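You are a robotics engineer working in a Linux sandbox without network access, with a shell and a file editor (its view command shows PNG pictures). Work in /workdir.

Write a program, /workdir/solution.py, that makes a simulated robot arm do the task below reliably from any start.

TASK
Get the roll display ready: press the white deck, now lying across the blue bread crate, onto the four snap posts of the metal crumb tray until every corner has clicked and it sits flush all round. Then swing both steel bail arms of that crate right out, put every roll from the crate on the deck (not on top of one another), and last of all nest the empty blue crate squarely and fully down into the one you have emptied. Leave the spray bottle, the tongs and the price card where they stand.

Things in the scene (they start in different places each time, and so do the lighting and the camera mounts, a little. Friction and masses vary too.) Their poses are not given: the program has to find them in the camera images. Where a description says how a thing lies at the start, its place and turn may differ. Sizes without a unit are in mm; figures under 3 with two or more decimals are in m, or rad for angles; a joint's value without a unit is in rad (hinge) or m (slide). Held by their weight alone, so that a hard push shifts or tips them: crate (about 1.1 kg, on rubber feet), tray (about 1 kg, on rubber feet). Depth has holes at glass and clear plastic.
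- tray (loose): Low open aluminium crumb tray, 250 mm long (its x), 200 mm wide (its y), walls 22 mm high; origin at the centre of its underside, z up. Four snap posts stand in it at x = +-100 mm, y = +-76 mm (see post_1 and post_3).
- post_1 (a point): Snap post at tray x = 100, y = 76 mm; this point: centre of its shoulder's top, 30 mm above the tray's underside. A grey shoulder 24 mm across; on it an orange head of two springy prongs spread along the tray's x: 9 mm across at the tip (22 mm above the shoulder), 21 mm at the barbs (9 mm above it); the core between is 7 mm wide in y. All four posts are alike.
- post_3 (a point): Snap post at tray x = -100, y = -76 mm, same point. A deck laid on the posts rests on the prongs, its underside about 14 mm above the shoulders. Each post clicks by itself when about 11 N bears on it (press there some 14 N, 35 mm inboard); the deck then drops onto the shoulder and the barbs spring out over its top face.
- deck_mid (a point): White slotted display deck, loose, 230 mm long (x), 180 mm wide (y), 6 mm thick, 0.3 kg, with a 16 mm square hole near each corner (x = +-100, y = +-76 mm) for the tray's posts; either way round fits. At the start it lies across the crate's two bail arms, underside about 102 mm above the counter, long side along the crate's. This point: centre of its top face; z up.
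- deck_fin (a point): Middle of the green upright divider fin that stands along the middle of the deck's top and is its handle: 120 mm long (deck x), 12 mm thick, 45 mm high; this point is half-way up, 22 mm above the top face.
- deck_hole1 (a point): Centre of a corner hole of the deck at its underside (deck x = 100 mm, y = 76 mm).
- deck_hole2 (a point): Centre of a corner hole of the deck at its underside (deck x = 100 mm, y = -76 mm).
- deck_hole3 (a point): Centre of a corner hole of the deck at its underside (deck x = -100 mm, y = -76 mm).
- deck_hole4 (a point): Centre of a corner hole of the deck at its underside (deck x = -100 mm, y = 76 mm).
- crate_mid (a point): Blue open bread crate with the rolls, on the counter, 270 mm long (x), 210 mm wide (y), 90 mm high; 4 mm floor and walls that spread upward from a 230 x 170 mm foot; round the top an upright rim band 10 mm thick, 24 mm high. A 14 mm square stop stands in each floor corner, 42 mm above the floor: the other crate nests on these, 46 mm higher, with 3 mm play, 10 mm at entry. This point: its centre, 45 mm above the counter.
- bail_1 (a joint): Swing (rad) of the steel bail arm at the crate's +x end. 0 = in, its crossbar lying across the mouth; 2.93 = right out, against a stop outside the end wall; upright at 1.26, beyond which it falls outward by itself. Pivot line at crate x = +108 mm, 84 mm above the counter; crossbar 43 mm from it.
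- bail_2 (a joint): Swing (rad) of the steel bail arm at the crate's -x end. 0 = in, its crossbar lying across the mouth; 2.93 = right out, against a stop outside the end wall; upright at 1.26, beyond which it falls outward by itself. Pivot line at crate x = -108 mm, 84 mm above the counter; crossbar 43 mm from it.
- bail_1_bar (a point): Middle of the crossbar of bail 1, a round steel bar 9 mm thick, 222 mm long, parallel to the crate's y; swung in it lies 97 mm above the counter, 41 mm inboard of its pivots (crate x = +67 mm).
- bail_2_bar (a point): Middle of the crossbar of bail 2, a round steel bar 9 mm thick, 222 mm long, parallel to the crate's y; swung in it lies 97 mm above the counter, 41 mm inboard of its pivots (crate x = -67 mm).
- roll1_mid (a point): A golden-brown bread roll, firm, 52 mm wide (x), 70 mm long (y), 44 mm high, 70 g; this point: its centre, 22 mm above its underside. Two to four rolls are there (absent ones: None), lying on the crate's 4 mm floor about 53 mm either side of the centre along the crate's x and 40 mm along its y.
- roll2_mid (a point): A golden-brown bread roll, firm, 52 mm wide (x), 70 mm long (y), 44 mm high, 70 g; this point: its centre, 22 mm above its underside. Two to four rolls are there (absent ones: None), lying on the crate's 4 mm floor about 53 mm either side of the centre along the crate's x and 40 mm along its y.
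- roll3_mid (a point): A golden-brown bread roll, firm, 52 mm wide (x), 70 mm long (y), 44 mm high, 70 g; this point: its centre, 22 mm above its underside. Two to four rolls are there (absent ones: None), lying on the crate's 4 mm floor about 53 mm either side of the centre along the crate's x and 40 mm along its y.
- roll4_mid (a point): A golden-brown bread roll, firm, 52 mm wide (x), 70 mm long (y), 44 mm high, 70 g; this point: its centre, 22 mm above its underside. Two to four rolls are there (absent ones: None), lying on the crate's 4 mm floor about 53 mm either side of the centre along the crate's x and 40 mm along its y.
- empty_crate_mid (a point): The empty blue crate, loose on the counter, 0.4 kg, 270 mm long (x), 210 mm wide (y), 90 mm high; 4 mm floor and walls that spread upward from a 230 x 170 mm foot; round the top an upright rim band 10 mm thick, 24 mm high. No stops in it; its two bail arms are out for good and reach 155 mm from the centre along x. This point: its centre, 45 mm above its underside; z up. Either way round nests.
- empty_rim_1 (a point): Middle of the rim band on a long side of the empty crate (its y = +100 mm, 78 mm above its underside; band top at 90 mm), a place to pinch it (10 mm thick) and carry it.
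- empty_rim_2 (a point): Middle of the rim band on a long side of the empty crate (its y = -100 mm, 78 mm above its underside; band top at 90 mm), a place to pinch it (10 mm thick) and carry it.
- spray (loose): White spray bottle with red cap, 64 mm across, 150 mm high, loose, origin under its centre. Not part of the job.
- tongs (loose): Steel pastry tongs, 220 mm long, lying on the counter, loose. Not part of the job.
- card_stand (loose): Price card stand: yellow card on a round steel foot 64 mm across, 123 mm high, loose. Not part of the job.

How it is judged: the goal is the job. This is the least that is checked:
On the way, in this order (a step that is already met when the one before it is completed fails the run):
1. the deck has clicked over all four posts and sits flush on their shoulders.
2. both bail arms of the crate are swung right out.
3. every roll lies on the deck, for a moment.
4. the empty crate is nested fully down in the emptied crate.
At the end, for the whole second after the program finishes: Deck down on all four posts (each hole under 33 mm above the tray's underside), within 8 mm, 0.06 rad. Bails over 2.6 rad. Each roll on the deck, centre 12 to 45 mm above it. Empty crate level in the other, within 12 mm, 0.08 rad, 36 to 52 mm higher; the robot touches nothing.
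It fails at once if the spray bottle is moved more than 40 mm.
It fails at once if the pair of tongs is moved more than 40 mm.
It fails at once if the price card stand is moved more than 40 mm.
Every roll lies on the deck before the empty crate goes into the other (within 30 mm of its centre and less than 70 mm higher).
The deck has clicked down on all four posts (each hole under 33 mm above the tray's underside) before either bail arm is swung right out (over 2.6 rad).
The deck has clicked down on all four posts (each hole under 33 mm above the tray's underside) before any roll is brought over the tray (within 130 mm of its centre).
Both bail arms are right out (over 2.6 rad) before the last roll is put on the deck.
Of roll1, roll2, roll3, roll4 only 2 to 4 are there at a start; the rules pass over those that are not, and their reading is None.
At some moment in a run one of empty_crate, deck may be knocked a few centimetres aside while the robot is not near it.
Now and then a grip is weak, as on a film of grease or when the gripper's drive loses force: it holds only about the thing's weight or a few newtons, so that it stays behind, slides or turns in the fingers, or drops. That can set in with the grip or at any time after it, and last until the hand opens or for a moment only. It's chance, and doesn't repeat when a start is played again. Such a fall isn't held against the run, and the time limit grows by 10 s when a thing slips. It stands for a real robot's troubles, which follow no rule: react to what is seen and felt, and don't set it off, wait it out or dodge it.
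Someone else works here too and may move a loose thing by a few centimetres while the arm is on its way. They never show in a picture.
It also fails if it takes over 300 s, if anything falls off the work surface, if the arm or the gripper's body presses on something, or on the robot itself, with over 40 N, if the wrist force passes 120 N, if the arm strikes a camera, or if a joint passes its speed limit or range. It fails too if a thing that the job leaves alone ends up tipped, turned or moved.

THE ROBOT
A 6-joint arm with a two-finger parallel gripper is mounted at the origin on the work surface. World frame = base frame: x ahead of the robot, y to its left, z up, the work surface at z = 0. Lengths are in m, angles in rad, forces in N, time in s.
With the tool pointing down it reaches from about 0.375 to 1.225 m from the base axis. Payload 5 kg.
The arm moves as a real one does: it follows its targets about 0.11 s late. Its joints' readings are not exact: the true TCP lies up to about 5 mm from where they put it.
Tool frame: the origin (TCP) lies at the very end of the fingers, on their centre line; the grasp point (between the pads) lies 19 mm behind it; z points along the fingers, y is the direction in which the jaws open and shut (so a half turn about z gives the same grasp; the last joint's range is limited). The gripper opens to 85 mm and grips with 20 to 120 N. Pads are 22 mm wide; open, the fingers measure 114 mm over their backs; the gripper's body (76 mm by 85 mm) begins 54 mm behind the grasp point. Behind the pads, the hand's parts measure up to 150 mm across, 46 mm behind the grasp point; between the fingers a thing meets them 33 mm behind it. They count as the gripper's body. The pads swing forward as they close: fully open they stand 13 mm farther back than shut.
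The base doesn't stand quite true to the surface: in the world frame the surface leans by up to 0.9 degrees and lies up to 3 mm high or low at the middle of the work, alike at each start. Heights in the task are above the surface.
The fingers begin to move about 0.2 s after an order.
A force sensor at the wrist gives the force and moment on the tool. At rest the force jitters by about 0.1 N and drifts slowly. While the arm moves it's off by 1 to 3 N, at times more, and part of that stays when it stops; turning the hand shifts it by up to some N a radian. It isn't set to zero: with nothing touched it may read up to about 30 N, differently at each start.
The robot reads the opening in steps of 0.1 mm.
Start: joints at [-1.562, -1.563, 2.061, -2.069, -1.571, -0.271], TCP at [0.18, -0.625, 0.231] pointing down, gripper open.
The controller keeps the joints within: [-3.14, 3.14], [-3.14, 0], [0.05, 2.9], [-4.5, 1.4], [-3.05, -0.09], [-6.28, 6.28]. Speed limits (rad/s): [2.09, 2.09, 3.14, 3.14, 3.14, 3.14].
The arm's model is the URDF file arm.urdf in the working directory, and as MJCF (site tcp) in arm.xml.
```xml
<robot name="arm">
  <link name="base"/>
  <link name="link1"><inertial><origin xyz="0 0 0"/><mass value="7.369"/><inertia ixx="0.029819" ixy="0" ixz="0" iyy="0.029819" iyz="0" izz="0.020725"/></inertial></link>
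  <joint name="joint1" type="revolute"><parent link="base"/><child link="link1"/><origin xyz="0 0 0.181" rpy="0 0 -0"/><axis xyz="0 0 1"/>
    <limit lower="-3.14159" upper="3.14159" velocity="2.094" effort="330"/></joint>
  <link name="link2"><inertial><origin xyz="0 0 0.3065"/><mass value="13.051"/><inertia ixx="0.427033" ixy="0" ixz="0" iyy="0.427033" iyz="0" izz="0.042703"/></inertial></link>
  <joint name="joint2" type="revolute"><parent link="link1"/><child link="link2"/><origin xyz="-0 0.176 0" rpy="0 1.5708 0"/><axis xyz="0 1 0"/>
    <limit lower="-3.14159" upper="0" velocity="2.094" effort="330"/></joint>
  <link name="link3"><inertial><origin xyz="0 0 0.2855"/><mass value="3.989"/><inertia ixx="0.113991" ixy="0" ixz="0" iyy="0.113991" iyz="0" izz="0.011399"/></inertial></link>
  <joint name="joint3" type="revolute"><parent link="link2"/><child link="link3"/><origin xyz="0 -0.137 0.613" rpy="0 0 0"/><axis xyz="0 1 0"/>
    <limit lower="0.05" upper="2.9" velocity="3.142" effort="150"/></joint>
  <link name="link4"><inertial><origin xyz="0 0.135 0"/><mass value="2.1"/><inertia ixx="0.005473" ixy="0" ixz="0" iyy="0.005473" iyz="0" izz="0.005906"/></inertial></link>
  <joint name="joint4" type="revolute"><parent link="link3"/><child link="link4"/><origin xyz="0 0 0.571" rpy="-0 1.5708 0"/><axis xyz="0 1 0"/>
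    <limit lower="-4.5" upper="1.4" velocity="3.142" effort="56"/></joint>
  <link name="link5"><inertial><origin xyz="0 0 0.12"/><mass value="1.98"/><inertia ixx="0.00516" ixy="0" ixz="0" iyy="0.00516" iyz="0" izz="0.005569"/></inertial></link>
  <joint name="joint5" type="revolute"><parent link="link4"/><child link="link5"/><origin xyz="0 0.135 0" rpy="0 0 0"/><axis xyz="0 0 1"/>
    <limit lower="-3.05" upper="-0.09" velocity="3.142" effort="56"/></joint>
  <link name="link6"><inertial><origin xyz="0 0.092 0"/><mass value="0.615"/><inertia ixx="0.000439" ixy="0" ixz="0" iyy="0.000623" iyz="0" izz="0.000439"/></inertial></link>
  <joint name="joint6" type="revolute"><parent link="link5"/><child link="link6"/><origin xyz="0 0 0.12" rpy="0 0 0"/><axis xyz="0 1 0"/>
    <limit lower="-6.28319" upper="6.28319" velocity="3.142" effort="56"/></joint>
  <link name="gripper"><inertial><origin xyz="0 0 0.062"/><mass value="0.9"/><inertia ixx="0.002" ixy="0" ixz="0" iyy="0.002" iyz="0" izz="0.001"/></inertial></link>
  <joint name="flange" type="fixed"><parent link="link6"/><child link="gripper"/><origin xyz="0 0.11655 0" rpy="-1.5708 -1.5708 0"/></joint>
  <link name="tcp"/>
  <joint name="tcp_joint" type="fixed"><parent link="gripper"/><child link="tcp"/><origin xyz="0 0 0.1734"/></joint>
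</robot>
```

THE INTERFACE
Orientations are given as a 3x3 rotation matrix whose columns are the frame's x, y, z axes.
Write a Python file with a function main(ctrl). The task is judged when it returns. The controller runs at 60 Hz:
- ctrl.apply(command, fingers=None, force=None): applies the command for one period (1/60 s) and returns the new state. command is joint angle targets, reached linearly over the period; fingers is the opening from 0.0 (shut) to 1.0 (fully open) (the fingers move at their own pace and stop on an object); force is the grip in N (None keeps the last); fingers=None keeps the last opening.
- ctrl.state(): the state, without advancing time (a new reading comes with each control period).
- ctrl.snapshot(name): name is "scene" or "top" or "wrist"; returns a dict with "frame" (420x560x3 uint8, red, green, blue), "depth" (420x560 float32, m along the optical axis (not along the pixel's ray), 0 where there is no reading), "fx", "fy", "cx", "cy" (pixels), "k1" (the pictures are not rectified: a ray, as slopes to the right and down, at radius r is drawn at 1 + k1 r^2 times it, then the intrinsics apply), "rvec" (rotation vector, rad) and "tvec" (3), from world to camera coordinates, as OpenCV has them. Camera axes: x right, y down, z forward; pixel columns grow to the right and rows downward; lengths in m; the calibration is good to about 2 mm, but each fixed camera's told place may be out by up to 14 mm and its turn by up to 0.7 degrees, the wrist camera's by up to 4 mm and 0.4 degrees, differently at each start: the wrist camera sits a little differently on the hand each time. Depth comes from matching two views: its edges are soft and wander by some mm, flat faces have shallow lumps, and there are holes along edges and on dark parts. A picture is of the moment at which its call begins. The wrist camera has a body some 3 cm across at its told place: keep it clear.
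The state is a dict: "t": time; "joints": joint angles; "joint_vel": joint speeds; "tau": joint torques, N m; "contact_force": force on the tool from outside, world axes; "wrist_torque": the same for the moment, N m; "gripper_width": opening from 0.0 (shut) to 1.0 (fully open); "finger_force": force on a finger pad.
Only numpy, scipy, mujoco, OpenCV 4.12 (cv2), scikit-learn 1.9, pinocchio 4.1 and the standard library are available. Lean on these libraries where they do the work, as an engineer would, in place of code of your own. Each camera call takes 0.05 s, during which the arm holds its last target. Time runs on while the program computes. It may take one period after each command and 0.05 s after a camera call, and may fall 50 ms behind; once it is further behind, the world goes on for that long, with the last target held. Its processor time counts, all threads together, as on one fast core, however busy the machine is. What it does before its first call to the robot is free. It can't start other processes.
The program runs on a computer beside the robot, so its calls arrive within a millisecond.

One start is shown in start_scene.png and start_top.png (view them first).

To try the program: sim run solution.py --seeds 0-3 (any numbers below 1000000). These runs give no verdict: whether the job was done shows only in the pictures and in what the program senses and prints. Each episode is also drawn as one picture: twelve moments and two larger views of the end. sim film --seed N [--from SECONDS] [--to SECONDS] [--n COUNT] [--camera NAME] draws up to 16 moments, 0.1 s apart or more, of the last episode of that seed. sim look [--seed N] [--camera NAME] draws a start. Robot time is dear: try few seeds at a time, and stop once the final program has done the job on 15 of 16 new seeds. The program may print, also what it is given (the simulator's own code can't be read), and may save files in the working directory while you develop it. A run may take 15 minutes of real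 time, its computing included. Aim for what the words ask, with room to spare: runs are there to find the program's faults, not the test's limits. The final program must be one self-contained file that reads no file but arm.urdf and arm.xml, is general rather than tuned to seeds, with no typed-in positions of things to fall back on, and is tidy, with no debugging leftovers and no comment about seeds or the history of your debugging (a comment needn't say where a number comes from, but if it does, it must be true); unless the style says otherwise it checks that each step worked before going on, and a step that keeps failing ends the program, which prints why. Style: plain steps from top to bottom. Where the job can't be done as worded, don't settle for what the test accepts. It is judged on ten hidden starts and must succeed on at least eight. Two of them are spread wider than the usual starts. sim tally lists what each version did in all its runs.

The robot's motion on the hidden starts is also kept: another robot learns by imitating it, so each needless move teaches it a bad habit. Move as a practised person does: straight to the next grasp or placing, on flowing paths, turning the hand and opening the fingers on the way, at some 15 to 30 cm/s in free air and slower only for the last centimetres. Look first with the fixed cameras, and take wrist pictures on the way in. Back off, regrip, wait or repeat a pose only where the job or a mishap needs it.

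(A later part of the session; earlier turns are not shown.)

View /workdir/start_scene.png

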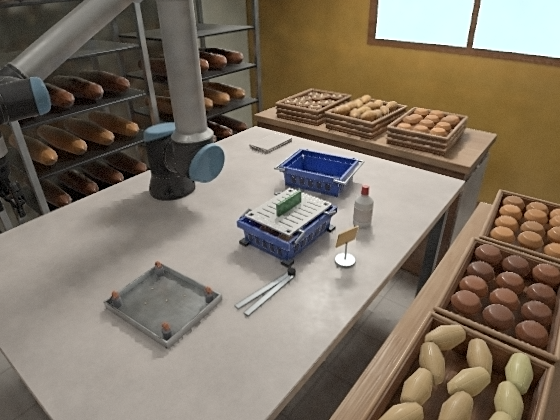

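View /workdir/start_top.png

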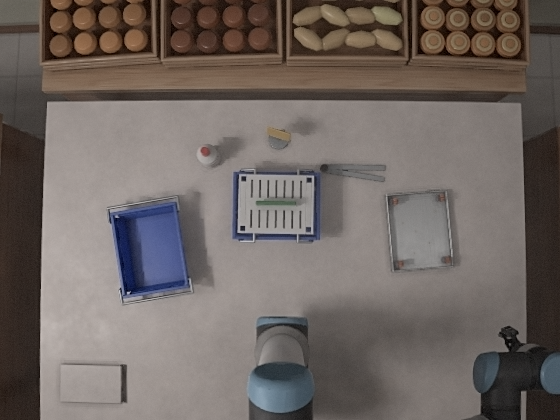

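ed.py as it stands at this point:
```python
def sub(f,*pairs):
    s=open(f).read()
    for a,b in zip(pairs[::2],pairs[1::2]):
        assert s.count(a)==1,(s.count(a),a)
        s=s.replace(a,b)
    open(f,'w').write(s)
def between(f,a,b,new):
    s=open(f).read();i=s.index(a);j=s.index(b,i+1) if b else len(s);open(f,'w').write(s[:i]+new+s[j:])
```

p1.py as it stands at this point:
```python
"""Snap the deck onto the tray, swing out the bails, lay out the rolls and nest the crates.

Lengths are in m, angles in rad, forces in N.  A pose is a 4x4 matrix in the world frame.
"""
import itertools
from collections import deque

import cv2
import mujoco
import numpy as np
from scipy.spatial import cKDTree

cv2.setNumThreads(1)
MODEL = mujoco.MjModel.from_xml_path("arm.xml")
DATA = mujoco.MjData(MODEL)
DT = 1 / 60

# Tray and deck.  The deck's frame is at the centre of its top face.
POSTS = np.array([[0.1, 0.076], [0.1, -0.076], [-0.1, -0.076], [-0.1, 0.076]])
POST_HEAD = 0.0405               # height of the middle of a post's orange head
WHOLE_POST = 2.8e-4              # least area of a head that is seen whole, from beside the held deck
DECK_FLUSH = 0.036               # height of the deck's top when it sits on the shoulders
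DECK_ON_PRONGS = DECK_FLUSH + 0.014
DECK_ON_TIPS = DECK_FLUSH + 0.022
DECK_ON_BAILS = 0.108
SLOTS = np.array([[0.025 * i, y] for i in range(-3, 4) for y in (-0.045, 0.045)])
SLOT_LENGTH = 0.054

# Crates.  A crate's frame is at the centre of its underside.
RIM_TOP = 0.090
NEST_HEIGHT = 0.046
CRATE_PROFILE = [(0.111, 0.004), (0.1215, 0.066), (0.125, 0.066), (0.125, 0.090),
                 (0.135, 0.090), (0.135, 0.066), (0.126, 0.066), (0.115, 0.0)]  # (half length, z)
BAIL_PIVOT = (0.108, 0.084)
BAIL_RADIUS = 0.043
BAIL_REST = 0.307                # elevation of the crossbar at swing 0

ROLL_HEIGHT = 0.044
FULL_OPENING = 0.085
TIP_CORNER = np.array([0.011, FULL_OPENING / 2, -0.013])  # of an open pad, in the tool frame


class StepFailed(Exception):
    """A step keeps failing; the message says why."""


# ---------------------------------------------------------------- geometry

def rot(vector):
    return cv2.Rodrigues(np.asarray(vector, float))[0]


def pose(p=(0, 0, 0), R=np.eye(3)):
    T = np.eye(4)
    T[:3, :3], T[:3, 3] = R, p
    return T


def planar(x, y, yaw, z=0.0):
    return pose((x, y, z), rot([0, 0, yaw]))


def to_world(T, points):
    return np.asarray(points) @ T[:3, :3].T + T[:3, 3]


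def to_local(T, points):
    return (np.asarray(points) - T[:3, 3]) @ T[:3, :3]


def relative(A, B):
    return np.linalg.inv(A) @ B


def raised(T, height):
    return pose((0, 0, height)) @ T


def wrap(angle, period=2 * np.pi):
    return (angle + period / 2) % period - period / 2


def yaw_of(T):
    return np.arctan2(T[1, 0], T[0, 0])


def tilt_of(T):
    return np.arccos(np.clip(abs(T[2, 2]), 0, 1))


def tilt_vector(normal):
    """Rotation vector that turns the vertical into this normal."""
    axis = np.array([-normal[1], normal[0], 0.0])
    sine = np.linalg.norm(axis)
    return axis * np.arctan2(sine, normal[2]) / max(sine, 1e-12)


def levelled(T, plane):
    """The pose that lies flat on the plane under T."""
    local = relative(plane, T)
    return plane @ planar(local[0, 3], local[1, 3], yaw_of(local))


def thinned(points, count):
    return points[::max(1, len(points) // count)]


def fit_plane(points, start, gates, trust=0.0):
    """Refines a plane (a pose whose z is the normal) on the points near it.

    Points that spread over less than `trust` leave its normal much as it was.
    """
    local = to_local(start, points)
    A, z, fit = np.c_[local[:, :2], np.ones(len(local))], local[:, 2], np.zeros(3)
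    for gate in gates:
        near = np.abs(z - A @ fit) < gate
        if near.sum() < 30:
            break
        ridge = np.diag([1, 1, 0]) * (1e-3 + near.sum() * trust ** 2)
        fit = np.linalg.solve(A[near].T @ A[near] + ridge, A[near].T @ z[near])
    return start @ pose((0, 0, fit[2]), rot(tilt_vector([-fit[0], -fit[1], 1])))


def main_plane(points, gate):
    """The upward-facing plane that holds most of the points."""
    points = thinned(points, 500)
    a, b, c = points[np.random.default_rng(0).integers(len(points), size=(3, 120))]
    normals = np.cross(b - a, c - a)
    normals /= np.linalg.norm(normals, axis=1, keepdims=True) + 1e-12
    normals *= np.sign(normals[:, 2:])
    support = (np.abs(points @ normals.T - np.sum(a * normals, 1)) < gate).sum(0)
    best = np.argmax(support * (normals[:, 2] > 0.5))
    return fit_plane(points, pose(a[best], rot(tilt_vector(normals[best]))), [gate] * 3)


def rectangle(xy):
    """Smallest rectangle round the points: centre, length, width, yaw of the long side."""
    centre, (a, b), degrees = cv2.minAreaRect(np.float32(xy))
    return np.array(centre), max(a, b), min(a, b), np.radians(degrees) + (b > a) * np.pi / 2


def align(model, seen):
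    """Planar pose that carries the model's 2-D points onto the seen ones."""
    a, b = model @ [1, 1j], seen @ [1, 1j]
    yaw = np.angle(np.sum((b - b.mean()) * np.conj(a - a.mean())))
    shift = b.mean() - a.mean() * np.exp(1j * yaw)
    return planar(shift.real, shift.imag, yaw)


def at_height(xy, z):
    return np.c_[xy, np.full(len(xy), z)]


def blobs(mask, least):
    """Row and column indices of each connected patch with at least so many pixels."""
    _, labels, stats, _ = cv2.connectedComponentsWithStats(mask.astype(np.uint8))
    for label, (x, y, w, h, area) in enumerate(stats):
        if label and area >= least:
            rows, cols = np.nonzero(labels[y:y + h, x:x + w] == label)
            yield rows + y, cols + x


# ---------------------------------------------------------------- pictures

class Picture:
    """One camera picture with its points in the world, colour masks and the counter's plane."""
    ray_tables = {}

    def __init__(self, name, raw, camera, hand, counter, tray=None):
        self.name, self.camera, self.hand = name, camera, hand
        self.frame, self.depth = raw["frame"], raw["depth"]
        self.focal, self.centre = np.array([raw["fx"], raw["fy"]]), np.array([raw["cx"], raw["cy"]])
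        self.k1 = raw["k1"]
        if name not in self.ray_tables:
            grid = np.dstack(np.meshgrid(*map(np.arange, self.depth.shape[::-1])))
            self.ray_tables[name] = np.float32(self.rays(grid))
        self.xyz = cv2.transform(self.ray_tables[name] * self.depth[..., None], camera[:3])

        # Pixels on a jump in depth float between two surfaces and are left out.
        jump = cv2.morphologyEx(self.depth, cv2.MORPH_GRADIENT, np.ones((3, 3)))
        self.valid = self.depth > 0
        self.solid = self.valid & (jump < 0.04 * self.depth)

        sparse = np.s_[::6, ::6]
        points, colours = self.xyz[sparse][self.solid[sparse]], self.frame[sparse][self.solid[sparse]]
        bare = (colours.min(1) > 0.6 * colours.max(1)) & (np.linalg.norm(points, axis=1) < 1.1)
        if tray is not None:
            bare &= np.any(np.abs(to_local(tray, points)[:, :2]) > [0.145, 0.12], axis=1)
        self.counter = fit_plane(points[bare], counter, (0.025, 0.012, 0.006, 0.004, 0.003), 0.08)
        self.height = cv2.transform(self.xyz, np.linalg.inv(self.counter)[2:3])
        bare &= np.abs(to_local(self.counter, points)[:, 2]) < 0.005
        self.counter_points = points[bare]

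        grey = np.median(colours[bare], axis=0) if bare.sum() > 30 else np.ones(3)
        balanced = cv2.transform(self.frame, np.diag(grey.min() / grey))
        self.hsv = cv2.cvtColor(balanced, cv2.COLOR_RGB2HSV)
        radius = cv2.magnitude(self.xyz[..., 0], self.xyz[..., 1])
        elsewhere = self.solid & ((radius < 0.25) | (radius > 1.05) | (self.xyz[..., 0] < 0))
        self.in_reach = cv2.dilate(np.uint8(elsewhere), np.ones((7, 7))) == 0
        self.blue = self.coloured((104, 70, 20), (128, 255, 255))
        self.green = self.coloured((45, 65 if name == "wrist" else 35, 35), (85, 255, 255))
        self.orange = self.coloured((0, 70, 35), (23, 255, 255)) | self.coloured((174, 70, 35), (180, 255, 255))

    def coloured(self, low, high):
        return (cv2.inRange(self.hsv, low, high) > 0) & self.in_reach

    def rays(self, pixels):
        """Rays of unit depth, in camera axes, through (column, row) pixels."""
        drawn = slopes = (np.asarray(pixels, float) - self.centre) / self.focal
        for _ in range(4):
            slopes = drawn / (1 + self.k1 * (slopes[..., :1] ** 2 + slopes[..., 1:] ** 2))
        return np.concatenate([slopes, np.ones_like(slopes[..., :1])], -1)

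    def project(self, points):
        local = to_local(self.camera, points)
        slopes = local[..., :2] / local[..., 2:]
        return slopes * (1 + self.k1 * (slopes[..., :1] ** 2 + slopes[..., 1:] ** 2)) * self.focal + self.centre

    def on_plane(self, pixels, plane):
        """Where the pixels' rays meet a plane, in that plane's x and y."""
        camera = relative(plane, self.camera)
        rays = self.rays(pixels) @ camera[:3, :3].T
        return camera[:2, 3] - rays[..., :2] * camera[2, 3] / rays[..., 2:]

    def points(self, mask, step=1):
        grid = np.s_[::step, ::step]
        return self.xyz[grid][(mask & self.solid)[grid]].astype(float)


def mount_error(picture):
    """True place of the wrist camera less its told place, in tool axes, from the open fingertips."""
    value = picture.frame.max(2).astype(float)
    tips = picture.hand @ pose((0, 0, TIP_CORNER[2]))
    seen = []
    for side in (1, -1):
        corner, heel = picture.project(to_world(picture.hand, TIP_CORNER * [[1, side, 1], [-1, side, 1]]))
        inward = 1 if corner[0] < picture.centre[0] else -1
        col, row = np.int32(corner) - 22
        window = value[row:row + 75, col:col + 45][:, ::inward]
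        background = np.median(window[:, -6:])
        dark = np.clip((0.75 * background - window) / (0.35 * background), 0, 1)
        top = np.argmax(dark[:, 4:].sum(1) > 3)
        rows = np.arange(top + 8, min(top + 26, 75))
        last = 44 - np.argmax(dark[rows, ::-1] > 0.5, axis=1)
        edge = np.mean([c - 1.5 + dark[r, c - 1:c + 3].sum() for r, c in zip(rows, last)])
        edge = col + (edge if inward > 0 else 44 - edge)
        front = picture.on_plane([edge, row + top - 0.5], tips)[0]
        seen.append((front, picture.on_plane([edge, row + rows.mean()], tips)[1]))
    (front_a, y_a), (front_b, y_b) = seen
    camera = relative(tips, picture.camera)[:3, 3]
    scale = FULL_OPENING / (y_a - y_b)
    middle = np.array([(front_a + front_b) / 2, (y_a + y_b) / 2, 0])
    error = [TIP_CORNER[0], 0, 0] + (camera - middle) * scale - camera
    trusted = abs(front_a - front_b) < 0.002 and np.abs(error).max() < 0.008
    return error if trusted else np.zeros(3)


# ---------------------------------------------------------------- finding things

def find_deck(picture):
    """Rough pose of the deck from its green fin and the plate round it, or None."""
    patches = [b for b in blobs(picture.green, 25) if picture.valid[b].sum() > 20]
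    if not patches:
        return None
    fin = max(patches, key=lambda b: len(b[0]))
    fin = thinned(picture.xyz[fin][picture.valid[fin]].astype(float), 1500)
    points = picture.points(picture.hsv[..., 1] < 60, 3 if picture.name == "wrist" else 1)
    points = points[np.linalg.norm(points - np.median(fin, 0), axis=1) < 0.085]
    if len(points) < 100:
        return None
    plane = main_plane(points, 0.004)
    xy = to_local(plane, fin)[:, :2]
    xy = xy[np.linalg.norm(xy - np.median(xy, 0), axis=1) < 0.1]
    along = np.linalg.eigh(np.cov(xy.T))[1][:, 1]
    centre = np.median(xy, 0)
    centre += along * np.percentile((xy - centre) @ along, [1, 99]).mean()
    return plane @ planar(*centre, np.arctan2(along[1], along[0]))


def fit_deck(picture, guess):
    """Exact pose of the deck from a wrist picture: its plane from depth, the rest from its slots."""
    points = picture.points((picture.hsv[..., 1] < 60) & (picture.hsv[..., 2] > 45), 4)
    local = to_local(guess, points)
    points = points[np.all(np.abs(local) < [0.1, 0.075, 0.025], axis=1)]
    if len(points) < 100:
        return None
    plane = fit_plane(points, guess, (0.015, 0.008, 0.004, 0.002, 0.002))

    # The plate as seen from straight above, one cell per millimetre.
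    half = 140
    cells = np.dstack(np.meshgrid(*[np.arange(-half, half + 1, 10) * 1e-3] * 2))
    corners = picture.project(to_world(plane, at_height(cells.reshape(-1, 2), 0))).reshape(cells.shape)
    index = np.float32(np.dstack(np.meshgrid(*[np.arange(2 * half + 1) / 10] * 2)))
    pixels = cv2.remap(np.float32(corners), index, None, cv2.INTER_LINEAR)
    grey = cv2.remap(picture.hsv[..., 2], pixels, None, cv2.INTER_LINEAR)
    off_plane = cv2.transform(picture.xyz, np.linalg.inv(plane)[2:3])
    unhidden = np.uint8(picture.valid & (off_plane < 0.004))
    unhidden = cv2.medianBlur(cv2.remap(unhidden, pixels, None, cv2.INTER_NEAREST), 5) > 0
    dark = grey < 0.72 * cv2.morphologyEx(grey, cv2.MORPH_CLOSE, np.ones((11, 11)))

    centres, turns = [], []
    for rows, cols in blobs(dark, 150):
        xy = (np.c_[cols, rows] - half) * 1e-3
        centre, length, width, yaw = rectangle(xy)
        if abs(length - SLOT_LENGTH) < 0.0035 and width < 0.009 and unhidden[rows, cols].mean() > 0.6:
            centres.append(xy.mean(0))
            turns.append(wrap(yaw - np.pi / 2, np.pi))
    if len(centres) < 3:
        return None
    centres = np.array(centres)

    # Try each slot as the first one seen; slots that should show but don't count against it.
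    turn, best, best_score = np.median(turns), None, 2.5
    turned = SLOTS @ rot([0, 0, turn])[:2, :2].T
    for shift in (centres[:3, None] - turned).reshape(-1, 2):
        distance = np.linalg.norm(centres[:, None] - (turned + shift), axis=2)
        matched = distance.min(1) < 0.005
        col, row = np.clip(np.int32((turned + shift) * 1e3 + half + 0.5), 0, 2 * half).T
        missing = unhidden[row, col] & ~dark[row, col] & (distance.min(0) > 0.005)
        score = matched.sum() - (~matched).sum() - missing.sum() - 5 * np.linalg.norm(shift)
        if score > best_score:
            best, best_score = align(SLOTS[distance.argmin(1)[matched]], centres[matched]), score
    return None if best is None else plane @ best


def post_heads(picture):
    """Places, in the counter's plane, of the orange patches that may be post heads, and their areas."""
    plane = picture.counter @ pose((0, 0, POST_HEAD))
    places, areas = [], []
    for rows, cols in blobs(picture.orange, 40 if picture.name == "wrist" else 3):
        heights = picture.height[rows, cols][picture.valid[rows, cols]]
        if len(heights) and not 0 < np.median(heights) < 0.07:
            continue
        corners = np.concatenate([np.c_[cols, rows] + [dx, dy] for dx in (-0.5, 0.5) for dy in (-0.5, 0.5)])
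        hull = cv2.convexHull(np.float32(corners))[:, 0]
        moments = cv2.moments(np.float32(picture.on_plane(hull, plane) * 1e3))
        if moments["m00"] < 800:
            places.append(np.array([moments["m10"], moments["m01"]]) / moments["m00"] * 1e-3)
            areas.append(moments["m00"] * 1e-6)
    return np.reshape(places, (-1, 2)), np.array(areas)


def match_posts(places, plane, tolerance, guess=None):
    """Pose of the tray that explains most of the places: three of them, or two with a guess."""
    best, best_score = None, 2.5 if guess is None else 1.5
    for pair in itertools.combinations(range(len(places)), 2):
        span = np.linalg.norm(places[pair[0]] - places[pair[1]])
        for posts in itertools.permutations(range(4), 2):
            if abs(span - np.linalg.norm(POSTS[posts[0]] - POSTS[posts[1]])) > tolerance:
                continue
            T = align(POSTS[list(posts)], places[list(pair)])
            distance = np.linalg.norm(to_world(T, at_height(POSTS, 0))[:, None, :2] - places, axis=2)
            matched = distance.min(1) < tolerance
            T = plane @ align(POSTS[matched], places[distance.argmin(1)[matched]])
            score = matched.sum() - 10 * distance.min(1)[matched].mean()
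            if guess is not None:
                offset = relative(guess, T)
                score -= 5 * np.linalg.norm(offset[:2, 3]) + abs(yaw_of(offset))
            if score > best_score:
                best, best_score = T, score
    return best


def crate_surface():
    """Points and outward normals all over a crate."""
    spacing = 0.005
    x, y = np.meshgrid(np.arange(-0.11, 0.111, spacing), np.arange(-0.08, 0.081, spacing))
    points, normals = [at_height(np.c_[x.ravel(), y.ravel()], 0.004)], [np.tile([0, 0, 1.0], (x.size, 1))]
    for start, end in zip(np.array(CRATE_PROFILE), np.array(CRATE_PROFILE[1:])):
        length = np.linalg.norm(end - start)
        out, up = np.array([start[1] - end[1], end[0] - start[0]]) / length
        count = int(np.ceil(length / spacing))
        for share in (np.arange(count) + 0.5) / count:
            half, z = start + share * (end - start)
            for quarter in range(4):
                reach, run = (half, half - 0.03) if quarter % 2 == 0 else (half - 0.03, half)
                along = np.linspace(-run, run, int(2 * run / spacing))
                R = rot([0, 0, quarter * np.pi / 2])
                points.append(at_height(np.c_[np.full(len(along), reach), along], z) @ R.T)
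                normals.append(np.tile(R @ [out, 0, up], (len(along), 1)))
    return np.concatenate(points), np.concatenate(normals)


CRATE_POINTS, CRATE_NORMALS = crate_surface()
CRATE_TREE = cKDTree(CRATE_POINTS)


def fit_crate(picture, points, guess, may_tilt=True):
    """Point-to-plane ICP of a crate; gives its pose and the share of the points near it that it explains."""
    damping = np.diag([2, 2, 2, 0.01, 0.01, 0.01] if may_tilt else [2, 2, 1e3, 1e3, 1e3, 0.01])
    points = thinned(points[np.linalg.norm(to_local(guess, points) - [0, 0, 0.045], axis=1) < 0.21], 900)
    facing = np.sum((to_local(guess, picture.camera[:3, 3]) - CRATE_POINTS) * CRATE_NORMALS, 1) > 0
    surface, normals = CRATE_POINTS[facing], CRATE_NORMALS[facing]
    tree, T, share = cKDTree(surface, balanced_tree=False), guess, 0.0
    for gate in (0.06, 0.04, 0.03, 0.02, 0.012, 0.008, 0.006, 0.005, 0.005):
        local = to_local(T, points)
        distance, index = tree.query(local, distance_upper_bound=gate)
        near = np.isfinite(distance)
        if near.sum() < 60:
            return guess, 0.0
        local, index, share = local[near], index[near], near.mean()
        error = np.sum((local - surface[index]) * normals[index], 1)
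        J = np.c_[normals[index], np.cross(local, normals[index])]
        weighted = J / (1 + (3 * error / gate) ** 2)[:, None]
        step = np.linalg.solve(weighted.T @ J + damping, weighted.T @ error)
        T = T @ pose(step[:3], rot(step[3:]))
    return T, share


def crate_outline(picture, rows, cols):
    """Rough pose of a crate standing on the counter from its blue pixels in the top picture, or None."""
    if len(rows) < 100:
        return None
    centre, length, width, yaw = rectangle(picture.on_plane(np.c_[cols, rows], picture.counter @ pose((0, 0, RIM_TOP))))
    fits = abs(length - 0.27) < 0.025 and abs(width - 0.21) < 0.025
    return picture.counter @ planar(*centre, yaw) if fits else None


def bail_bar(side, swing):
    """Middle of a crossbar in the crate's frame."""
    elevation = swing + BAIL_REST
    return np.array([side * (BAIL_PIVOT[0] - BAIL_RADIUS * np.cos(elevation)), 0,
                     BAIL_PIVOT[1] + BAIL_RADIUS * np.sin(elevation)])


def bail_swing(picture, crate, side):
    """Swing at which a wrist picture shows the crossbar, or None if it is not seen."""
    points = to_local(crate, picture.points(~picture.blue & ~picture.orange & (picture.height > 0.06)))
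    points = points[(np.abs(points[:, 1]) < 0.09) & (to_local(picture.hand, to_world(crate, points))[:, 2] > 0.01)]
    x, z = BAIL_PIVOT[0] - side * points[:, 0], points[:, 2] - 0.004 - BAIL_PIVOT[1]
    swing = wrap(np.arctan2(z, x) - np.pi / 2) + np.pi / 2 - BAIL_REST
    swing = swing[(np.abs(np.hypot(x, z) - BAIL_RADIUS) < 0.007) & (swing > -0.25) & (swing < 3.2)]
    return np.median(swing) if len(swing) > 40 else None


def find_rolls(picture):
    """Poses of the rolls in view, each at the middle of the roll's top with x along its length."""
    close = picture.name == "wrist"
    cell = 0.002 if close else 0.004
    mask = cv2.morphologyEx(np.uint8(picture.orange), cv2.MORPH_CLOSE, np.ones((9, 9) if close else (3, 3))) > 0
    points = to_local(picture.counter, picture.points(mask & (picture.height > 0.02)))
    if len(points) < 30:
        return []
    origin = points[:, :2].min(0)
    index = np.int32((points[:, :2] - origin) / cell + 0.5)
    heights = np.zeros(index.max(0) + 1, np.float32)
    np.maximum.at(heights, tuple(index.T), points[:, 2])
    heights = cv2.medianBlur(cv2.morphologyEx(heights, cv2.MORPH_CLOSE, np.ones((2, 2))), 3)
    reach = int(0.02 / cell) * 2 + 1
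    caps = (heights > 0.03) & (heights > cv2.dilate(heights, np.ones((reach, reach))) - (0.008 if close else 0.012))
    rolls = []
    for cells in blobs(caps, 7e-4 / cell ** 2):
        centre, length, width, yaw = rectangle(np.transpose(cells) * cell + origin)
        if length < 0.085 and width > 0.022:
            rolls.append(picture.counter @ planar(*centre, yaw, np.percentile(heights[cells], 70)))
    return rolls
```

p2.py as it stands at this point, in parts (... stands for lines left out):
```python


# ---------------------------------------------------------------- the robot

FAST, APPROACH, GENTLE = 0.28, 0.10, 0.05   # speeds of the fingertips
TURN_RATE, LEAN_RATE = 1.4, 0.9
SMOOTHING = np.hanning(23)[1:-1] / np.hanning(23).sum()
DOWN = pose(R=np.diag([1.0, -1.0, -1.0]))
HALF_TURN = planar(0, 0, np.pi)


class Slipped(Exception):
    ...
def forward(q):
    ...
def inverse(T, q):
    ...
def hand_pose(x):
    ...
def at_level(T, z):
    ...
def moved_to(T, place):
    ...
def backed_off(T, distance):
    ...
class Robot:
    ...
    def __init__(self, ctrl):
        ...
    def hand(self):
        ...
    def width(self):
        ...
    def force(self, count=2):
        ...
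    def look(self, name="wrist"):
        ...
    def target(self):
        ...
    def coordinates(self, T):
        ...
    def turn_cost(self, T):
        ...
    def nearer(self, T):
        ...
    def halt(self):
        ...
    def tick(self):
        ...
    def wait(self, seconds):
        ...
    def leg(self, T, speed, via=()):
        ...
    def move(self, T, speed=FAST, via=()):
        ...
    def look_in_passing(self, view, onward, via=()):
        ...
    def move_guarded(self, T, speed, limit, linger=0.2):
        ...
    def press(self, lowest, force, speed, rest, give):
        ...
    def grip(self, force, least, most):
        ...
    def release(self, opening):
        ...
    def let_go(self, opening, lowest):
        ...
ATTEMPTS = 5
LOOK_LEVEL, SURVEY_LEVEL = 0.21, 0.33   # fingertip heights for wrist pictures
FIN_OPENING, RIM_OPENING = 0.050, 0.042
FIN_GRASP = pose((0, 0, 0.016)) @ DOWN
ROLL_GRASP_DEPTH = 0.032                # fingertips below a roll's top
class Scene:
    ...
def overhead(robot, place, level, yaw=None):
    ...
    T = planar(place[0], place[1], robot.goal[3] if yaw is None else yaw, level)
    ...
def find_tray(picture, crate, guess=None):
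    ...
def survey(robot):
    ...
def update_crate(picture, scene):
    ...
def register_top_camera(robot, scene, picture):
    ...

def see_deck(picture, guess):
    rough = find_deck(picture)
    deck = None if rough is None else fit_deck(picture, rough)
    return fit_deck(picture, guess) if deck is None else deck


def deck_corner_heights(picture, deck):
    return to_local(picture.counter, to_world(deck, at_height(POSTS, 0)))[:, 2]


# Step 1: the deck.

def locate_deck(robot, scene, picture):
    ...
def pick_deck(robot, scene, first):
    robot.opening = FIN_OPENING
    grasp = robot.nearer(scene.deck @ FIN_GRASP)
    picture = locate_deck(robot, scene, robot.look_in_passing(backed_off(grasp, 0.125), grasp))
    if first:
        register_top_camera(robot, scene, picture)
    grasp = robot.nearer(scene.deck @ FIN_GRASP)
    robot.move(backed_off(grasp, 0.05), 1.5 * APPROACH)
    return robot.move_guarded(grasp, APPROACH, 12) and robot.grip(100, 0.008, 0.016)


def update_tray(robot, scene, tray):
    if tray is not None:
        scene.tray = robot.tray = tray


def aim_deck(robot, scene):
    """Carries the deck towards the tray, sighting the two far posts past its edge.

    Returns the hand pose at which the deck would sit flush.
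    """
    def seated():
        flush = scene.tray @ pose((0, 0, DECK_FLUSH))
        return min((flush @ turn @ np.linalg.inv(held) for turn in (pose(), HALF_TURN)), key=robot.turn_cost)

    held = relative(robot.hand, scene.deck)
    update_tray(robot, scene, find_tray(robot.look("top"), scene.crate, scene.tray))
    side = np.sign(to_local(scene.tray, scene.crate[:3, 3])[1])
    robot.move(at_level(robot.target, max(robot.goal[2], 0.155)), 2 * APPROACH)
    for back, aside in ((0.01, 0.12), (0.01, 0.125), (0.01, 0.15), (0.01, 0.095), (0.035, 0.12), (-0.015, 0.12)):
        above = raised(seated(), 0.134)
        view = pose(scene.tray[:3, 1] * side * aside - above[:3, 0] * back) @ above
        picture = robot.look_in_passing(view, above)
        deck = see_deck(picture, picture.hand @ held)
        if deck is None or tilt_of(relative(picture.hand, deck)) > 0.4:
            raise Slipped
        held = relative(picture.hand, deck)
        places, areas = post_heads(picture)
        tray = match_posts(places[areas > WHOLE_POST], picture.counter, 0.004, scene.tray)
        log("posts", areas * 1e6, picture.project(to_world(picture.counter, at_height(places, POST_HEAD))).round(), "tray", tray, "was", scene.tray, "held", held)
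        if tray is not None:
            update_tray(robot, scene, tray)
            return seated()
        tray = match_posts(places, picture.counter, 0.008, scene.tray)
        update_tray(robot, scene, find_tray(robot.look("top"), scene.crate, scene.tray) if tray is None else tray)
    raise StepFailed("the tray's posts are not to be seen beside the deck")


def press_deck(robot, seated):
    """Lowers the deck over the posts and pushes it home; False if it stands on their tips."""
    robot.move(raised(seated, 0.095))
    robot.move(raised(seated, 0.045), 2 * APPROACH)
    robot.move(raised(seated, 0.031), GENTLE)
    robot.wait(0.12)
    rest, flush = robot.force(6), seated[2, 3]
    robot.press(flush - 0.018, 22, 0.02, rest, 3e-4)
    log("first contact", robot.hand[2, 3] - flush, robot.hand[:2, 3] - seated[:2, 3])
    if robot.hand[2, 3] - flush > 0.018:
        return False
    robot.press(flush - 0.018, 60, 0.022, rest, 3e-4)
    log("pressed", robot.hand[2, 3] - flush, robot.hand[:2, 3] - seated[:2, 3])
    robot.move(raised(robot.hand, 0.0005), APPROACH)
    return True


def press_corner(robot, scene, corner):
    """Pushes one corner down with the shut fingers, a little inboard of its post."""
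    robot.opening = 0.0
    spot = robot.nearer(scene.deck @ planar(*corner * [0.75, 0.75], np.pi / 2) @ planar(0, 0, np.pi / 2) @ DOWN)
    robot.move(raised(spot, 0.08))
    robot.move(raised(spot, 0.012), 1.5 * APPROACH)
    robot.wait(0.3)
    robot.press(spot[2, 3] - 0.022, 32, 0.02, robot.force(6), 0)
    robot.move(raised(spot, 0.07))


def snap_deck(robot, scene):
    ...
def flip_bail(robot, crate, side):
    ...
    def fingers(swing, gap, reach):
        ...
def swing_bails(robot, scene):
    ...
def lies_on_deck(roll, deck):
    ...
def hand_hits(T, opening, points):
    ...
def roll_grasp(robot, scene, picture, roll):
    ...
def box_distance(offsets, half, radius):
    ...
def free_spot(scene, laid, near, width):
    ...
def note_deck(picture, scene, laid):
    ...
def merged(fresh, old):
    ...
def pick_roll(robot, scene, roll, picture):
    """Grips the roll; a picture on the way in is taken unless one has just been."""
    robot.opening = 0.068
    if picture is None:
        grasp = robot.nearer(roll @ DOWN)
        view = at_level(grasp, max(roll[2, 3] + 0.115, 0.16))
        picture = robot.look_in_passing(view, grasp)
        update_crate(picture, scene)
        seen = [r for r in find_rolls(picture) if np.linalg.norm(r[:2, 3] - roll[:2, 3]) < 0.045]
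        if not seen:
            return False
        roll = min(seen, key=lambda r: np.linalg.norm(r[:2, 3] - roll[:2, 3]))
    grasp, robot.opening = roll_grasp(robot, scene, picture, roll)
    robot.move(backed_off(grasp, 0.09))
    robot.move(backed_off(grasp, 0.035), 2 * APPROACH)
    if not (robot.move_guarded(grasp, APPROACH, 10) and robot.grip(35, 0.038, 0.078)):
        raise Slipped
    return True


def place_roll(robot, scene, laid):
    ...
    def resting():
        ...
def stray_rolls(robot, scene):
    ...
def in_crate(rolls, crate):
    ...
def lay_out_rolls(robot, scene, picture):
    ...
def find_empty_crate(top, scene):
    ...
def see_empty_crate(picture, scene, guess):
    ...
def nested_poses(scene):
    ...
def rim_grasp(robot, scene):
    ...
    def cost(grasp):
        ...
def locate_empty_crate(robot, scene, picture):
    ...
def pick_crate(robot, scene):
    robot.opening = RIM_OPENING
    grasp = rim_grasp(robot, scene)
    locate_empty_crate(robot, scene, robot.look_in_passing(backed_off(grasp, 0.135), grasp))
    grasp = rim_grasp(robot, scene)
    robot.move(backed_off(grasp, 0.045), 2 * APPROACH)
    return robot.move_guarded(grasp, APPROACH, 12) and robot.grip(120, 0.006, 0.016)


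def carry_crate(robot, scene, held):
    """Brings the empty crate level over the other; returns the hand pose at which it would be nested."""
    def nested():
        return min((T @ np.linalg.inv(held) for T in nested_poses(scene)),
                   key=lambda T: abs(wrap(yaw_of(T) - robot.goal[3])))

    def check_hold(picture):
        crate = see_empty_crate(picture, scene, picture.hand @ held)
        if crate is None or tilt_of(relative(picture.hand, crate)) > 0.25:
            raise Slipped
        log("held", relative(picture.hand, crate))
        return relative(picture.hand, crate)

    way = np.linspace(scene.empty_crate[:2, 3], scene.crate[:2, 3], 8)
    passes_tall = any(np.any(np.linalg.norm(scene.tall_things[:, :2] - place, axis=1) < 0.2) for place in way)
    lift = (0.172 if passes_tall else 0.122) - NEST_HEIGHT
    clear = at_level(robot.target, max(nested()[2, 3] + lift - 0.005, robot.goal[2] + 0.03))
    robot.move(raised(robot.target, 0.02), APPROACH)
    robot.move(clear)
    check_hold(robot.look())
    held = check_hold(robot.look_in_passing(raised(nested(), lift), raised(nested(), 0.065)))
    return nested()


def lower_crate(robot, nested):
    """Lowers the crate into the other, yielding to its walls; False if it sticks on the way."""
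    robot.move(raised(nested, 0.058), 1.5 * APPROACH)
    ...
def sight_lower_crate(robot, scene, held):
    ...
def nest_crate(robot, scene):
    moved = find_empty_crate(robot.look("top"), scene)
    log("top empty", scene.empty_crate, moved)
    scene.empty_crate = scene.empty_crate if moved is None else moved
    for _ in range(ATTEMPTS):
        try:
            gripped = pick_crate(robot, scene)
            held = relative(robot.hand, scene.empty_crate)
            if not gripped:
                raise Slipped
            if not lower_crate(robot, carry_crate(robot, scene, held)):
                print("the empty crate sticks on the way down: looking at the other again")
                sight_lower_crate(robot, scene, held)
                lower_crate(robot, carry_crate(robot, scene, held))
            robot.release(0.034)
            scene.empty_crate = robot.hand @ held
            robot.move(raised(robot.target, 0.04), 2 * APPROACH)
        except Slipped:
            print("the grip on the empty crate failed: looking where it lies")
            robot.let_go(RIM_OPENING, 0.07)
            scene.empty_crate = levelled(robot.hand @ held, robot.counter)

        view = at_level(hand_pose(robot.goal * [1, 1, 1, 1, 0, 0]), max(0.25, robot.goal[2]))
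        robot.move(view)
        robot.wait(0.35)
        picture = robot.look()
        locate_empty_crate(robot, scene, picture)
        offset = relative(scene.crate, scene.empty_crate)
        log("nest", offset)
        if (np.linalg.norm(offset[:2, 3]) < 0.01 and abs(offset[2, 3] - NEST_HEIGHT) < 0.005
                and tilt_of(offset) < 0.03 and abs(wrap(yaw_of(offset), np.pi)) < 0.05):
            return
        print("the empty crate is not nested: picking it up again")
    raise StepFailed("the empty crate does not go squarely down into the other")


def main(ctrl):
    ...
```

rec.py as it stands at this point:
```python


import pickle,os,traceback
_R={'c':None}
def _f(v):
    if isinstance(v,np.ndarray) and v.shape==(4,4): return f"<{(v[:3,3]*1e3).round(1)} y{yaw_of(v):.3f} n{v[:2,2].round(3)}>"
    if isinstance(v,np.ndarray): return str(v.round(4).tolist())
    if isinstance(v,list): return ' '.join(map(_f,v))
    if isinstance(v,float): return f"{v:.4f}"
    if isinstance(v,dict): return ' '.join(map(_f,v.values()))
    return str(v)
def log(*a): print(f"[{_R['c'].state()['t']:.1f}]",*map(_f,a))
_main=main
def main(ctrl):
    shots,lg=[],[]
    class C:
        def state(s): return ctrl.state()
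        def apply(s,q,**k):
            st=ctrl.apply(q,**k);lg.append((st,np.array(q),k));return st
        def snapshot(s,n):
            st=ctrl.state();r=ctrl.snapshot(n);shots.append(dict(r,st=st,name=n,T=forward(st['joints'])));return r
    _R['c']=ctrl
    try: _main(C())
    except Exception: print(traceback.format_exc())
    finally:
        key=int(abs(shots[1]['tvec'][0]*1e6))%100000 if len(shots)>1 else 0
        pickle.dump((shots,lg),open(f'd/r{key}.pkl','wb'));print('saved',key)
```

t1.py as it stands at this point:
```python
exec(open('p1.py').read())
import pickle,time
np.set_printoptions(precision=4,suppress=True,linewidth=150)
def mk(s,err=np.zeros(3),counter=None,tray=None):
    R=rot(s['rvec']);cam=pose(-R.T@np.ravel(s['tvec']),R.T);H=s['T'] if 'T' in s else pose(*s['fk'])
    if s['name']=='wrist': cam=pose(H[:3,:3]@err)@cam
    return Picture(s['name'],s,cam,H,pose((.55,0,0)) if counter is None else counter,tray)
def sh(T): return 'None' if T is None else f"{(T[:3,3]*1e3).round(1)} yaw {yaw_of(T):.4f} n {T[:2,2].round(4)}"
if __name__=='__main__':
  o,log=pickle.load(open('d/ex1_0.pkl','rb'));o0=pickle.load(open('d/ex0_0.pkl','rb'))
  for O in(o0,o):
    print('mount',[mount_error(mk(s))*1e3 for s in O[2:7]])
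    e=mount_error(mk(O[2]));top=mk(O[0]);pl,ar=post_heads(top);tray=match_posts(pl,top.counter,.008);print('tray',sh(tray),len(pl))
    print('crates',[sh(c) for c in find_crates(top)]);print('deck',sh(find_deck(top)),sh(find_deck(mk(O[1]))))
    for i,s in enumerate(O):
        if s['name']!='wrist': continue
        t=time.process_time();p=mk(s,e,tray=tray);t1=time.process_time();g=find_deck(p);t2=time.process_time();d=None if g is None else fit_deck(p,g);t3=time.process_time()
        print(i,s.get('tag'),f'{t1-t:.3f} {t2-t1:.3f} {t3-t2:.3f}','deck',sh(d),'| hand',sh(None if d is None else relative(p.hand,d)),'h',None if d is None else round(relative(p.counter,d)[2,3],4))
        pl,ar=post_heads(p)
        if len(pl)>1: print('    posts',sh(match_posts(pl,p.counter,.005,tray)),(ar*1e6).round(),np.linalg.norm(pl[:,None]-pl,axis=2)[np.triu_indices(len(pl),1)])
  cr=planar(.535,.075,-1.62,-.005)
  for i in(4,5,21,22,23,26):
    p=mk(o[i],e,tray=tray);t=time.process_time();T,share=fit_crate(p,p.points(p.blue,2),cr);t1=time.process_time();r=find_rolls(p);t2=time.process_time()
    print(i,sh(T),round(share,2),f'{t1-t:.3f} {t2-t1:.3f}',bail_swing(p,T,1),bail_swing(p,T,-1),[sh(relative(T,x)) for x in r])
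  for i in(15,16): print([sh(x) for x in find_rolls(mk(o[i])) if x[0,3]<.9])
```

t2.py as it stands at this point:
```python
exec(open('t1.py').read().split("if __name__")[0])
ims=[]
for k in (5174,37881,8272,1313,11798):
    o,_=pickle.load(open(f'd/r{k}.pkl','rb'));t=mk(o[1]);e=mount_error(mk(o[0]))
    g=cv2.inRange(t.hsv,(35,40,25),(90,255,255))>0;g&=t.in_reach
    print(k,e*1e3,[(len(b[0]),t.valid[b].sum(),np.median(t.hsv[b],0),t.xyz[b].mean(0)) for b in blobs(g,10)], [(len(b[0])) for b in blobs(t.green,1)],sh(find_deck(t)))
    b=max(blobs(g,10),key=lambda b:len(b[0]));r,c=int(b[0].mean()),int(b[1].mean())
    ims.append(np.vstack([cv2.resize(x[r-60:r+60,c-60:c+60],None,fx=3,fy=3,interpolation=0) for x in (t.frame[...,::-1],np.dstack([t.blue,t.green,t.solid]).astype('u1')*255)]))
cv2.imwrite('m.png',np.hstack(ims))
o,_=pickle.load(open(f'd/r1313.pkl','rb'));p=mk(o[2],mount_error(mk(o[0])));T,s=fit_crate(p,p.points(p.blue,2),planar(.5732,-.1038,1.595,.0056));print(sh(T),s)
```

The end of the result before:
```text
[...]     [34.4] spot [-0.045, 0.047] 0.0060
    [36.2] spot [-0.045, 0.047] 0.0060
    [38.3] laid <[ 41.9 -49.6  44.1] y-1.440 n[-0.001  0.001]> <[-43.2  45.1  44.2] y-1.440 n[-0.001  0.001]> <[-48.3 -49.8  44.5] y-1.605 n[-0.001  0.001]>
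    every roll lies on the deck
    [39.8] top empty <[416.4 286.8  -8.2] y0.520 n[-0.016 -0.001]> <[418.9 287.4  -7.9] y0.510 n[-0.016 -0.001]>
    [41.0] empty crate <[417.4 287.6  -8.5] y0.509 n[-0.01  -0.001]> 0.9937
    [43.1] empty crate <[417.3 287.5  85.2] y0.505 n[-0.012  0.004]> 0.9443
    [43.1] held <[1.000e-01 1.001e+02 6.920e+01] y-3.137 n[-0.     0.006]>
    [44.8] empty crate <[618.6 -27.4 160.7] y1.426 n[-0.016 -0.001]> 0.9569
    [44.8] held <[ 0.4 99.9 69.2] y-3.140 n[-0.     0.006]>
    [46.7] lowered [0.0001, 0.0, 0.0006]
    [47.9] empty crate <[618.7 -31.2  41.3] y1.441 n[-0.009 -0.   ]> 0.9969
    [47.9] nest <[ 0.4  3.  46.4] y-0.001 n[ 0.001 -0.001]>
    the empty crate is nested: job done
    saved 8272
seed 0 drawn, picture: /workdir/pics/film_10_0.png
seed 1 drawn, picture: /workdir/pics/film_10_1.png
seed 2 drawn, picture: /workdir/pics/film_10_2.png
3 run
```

```bash
cd /workdir; python - <<'E'
from ed import *
sub('p1.py','cv2.MORPH_CLOSE, np.ones((2, 2)))','cv2.MORPH_CLOSE, np.ones((3, 3)))',
'    origin = points[:, :2].min(0)\n','    origin = points[:, :2].min(0) - 3 * cell\n','index.max(0) + 1,','index.max(0) + 4,',
'''        centre, length, width, yaw = rectangle(np.transpose(cells) * cell + origin)
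        if length < 0.085 and width > 0.022:
            rolls.append(picture.counter @ planar(*centre, yaw, np.percentile(heights[cells], 70)))
''','''        xy = np.transpose(cells) * cell + origin
        _, length, width, _ = rectangle(xy)
        top = np.percentile(heights[cells], 70)
        if length < 0.085 and width > 0.024 and top < 0.14:
            rolls.append(picture.counter @ planar(*xy.mean(0), long_axis(xy), top))
''',
'''    along = np.linalg.eigh(np.cov(xy.T))[1][:, 1]
    centre = np.median(xy, 0)
''','''    yaw, centre = long_axis(xy), np.median(xy, 0)
    along = np.array([np.cos(yaw), np.sin(yaw)])
''','planar(*centre, np.arctan2(along[1], along[0]))','planar(*centre, yaw)',
'def align(','''def long_axis(xy):
    x, y = np.linalg.eigh(np.cov(xy.T))[1][:, 1]
    return np.arctan2(y, x)


def align(''',
'WHOLE_POST = 2.8e-4              # least area of a head that is seen whole, from beside the held deck\n','')
sub('p2.py',
'''        tray = match_posts(places[areas > WHOLE_POST], picture.counter, 0.004, scene.tray)
''','''        whole = [area > 2e-4 and clear_of_deck(picture, place, deck) for place, area in zip(places, areas)]
        tray = match_posts(places[np.array(whole, bool)], picture.counter, 0.004, scene.tray)
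''',
'def aim_deck(','''def clear_of_deck(picture, place, deck):
    """Whether a post head at this place is wholly in the picture and not partly behind the held deck."""
    box = np.array(list(itertools.product((-0.005, 0.005), (-0.005, 0.005), (0.034, 0.052))))
    pixels = picture.project(to_world(picture.counter, box + [*place, 0]))
    inside = np.all((pixels > 1) & (pixels < np.array(picture.depth.shape[::-1]) - 2))
    return inside and np.abs(picture.on_plane(pixels, deck)[:, 1]).min() > 0.091


def aim_deck(''',
'''    robot.move(at_level(robot.target, max(robot.goal[2], 0.155)), 2 * APPROACH)
''','''    lowest = to_world(scene.deck, at_height(POSTS * 1.17, -0.006))[:, 2].min()
    level = carrying_level(scene, scene.deck, scene.tray, 0.13)
    robot.move(raised(robot.target, max(level - 0.005 - lowest, 0.02)), 2 * APPROACH)
''',
'def deck_corner_heights','''def carrying_level(scene, start, end, usual):
    """Height for the underside of a load on its way between two poses: higher if it passes a tall thing."""
    way = np.linspace(start[:2, 3], end[:2, 3], 10)
    return 0.172 if np.any(np.linalg.norm(scene.tall_things[:, None, :2] - way, axis=2) < 0.19) else usual


def deck_corner_heights''',
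'''    way = np.linspace(scene.empty_crate[:2, 3], scene.crate[:2, 3], 8)
    passes_tall = any(np.any(np.linalg.norm(scene.tall_things[:, :2] - place, axis=1) < 0.2) for place in way)
    lift = (0.172 if passes_tall else 0.122) - NEST_HEIGHT
    clear = at_level(robot.target, max(nested()[2, 3] + lift - 0.005, robot.goal[2] + 0.03))
    robot.move(raised(robot.target, 0.02), APPROACH)
    robot.move(clear)
    check_hold(robot.look())
    held = check_hold(robot.look_in_passing(raised(nested(), lift), raised(nested(), 0.065)))
''','''    level = carrying_level(scene, robot.hand @ held, scene.crate, 0.122)
    lowest = to_world(robot.target @ held, CRATE_POINTS)[:, 2].min()
    if level - lowest > 0.03:
        clear = raised(robot.target, level - 0.01 - lowest)
        robot.move(raised(robot.target, 0.015), APPROACH)
        robot.move(clear)
        check_hold(robot.look())
    held = check_hold(robot.look_in_passing(raised(nested(), level - NEST_HEIGHT), raised(nested(), 0.065)))
''',
'flush > 0.018:','flush > 0.017:',
'planar(*corner * [0.75, 0.75], np.pi / 2) @ planar(0, 0, np.pi / 2) @ DOWN','planar(*0.71 * corner, np.pi / 2) @ DOWN',
'''    robot.move(backed_off(grasp, 0.045), 2 * APPROACH)
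    return robot.move_guarded(grasp, APPROACH, 12) and robot.grip(120, 0.006, 0.016)
''','''    robot.move(backed_off(grasp, 0.06), 2 * APPROACH)
    robot.move(backed_off(grasp, 0.04), APPROACH)

    # A last look while the fingers are still above the rim, in case the crate has just been shifted.
    crate = see_empty_crate(robot.look(), scene, scene.empty_crate)
    if crate is not None and np.linalg.norm(crate[:3, 3] - scene.empty_crate[:3, 3]) > 0.006:
        grasp, scene.empty_crate = crate @ relative(scene.empty_crate, grasp), crate
        robot.move(backed_off(grasp, 0.04), APPROACH)
    return robot.move_guarded(grasp, LAST_BIT, 10) and robot.grip(120, 0.006, 0.016)
''',
'FAST, APPROACH, GENTLE = 0.28, 0.10, 0.05 ','FAST, APPROACH, LAST_BIT, GENTLE = 0.28, 0.10, 0.075, 0.045 ',
'robot.move_guarded(grasp, APPROACH, 12) and robot.grip(100','robot.move_guarded(grasp, LAST_BIT, 10) and robot.grip(100',
'robot.move(backed_off(grasp, 0.05), 1.5 * APPROACH)','robot.move(backed_off(grasp, 0.05), 2 * APPROACH)',
'robot.move_guarded(grasp, APPROACH, 10) and robot.grip(35','robot.move_guarded(grasp, LAST_BIT, 10) and robot.grip(35',
'np.linalg.norm(offset[:2, 3]) < 0.01 and abs(offset[2, 3] - NEST_HEIGHT) < 0.005','np.linalg.norm(offset[:2, 3]) < 0.03 and abs(offset[2, 3] - NEST_HEIGHT) < 0.004')
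s=open('rec.py').read()
s=s.replace('''            st=ctrl.apply(q,**k);lg''','''            t=ctrl.state()['t']
            if k['fingers']==0 and ctrl.state()['finger_force']>20 and not J['on']: J.update(on=True,n=J['n']+1,t=t,w=ctrl.state()['gripper_width'])
            if k['fingers']>0: J['on']=False
            d=DROPS.get(J['n']);fake=J['on'] and d is not None and d<t-J['t']
            if fake and t-J['t']<d+.35: k=dict(k,fingers=min(1,J['w']+.2))
            st=ctrl.apply(q,**k)
            if fake: st=dict(st,gripper_width=min(st['gripper_width'],J['w']))
            lg''').replace("    shots,lg=[],[]","    shots,lg=[],[];J=dict(on=False,n=0)").replace("_R={","DROPS={}\n_R={")
open('rec.py','w').write(s)
E
cat > t4.py <<'E'
exec(open('t1.py').read().split("if __name__")[0]);exec(open('p2.py').read())
for k in (5174,37881,8272,1313,11798):
    o,_=pickle.load(open(f'd/r{k}.pkl','rb'));e=mount_error(mk(o[0]));print(k)
    for i,s in enumerate(o[4:9]):
        if s['name']!='wrist':continue
        p=mk(s,e);d=see_deck(p,pose())
        if d is None: continue
        pl,ar=post_heads(p);loc=to_local(d,to_world(p.counter,at_height(pl,POST_HEAD)))
        if d[2,3]>.1: print('  stage',[(round(a*1e6),bool(clear_of_deck(p,x,d))) for x,a,l in zip(pl,ar,loc) if abs(abs(l[0])-.1)<.03])
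        elif d[2,3]<.04 and np.linalg.norm(d[:2,3]-p.hand[:2,3])<.02: print('  flush',loc[(abs(abs(loc[:,0])-.1)<.01)&(abs(abs(loc[:,1])-.076)<.01),:2].round(4).tolist())
E
python t4.py
cat p1.py p2.py rec.py > dev.py; echo "DROPS={1:0.7,3:0.85}" >> dev.py; sim run dev.py --seeds 6 | grep -v spot
```

```text
5174
  stage [(99, False), (323, True), (85, False), (358, True)]
  flush [[-0.0995, -0.079], [-0.0992, 0.0745]]
37881
  stage [(305, True), (272, True)]
  flush [[-0.0994, -0.0794], [-0.0995, 0.0756]]
8272
  stage [(111, False), (279, False), (386, True), (76, False), (130, False), (420, True)]
  stage [(166, False), (374, True), (88, False), (124, False), (239, False), (401, True)]
  flush [[-0.0996, -0.0806], [-0.0996, 0.0744]]
1313
  stage [(218, False), (353, False)]
  stage [(309, False), (370, False)]
  flush [[-0.0985, -0.0806], [-0.0991, 0.0734]]
11798
  stage [(343, False), (363, True)]
  flush [[-0.0982, 0.0802], [-0.0986, -0.0747]]
seed 6: ran (1.6 s)
  peaks (forces smoothed over 0.04 s; joint_speed as a share of its limit): {'wrist_N': 0.03, 'joint_speed': 0.0}
  printed:
    [0.1] top crate <[561.1  -9.4   6.7] y1.539 n[-0.011  0.01 ]> deck <[552.4   3.9 114.5] y1.456 n[-0.011  0.01 ]> mount [0.0027, -0.001, 0.0049]
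    [0.1] top crate <[563.3 -10.2   6.8] y1.546 n[-0.014  0.011]> deck <[552.6   4.6 114.5] y1.461 n[-0.014  0.011]> mount [0.0027, -0.001, 0.0049]
    [0.2] top crate <[560.9  -9.4   6.7] y1.537 n[-0.015  0.011]> deck <[553.5   3.9 114.5] y1.467 n[-0.015  0.011]> mount [0.0027, -0.001, 0.0049]
    [0.2] top crate <[563.2 -10.1   7.2] y1.545 n[-0.014  0.011]> deck <[553.4   4.1 114.9] y1.462 n[-0.014  0.011]> mount [0.0027, -0.001, 0.0049]
    [0.3] top crate <[562.1  -9.9   7.2] y1.546 n[-0.015  0.011]> deck <[552.9   3.3 114.9] y1.465 n[-0.015  0.011]> mount [0.0027, -0.001, 0.0049]
    stopped: the top camera does not show the deck, the tray and the empty crate
    saved 22973
1 run
```

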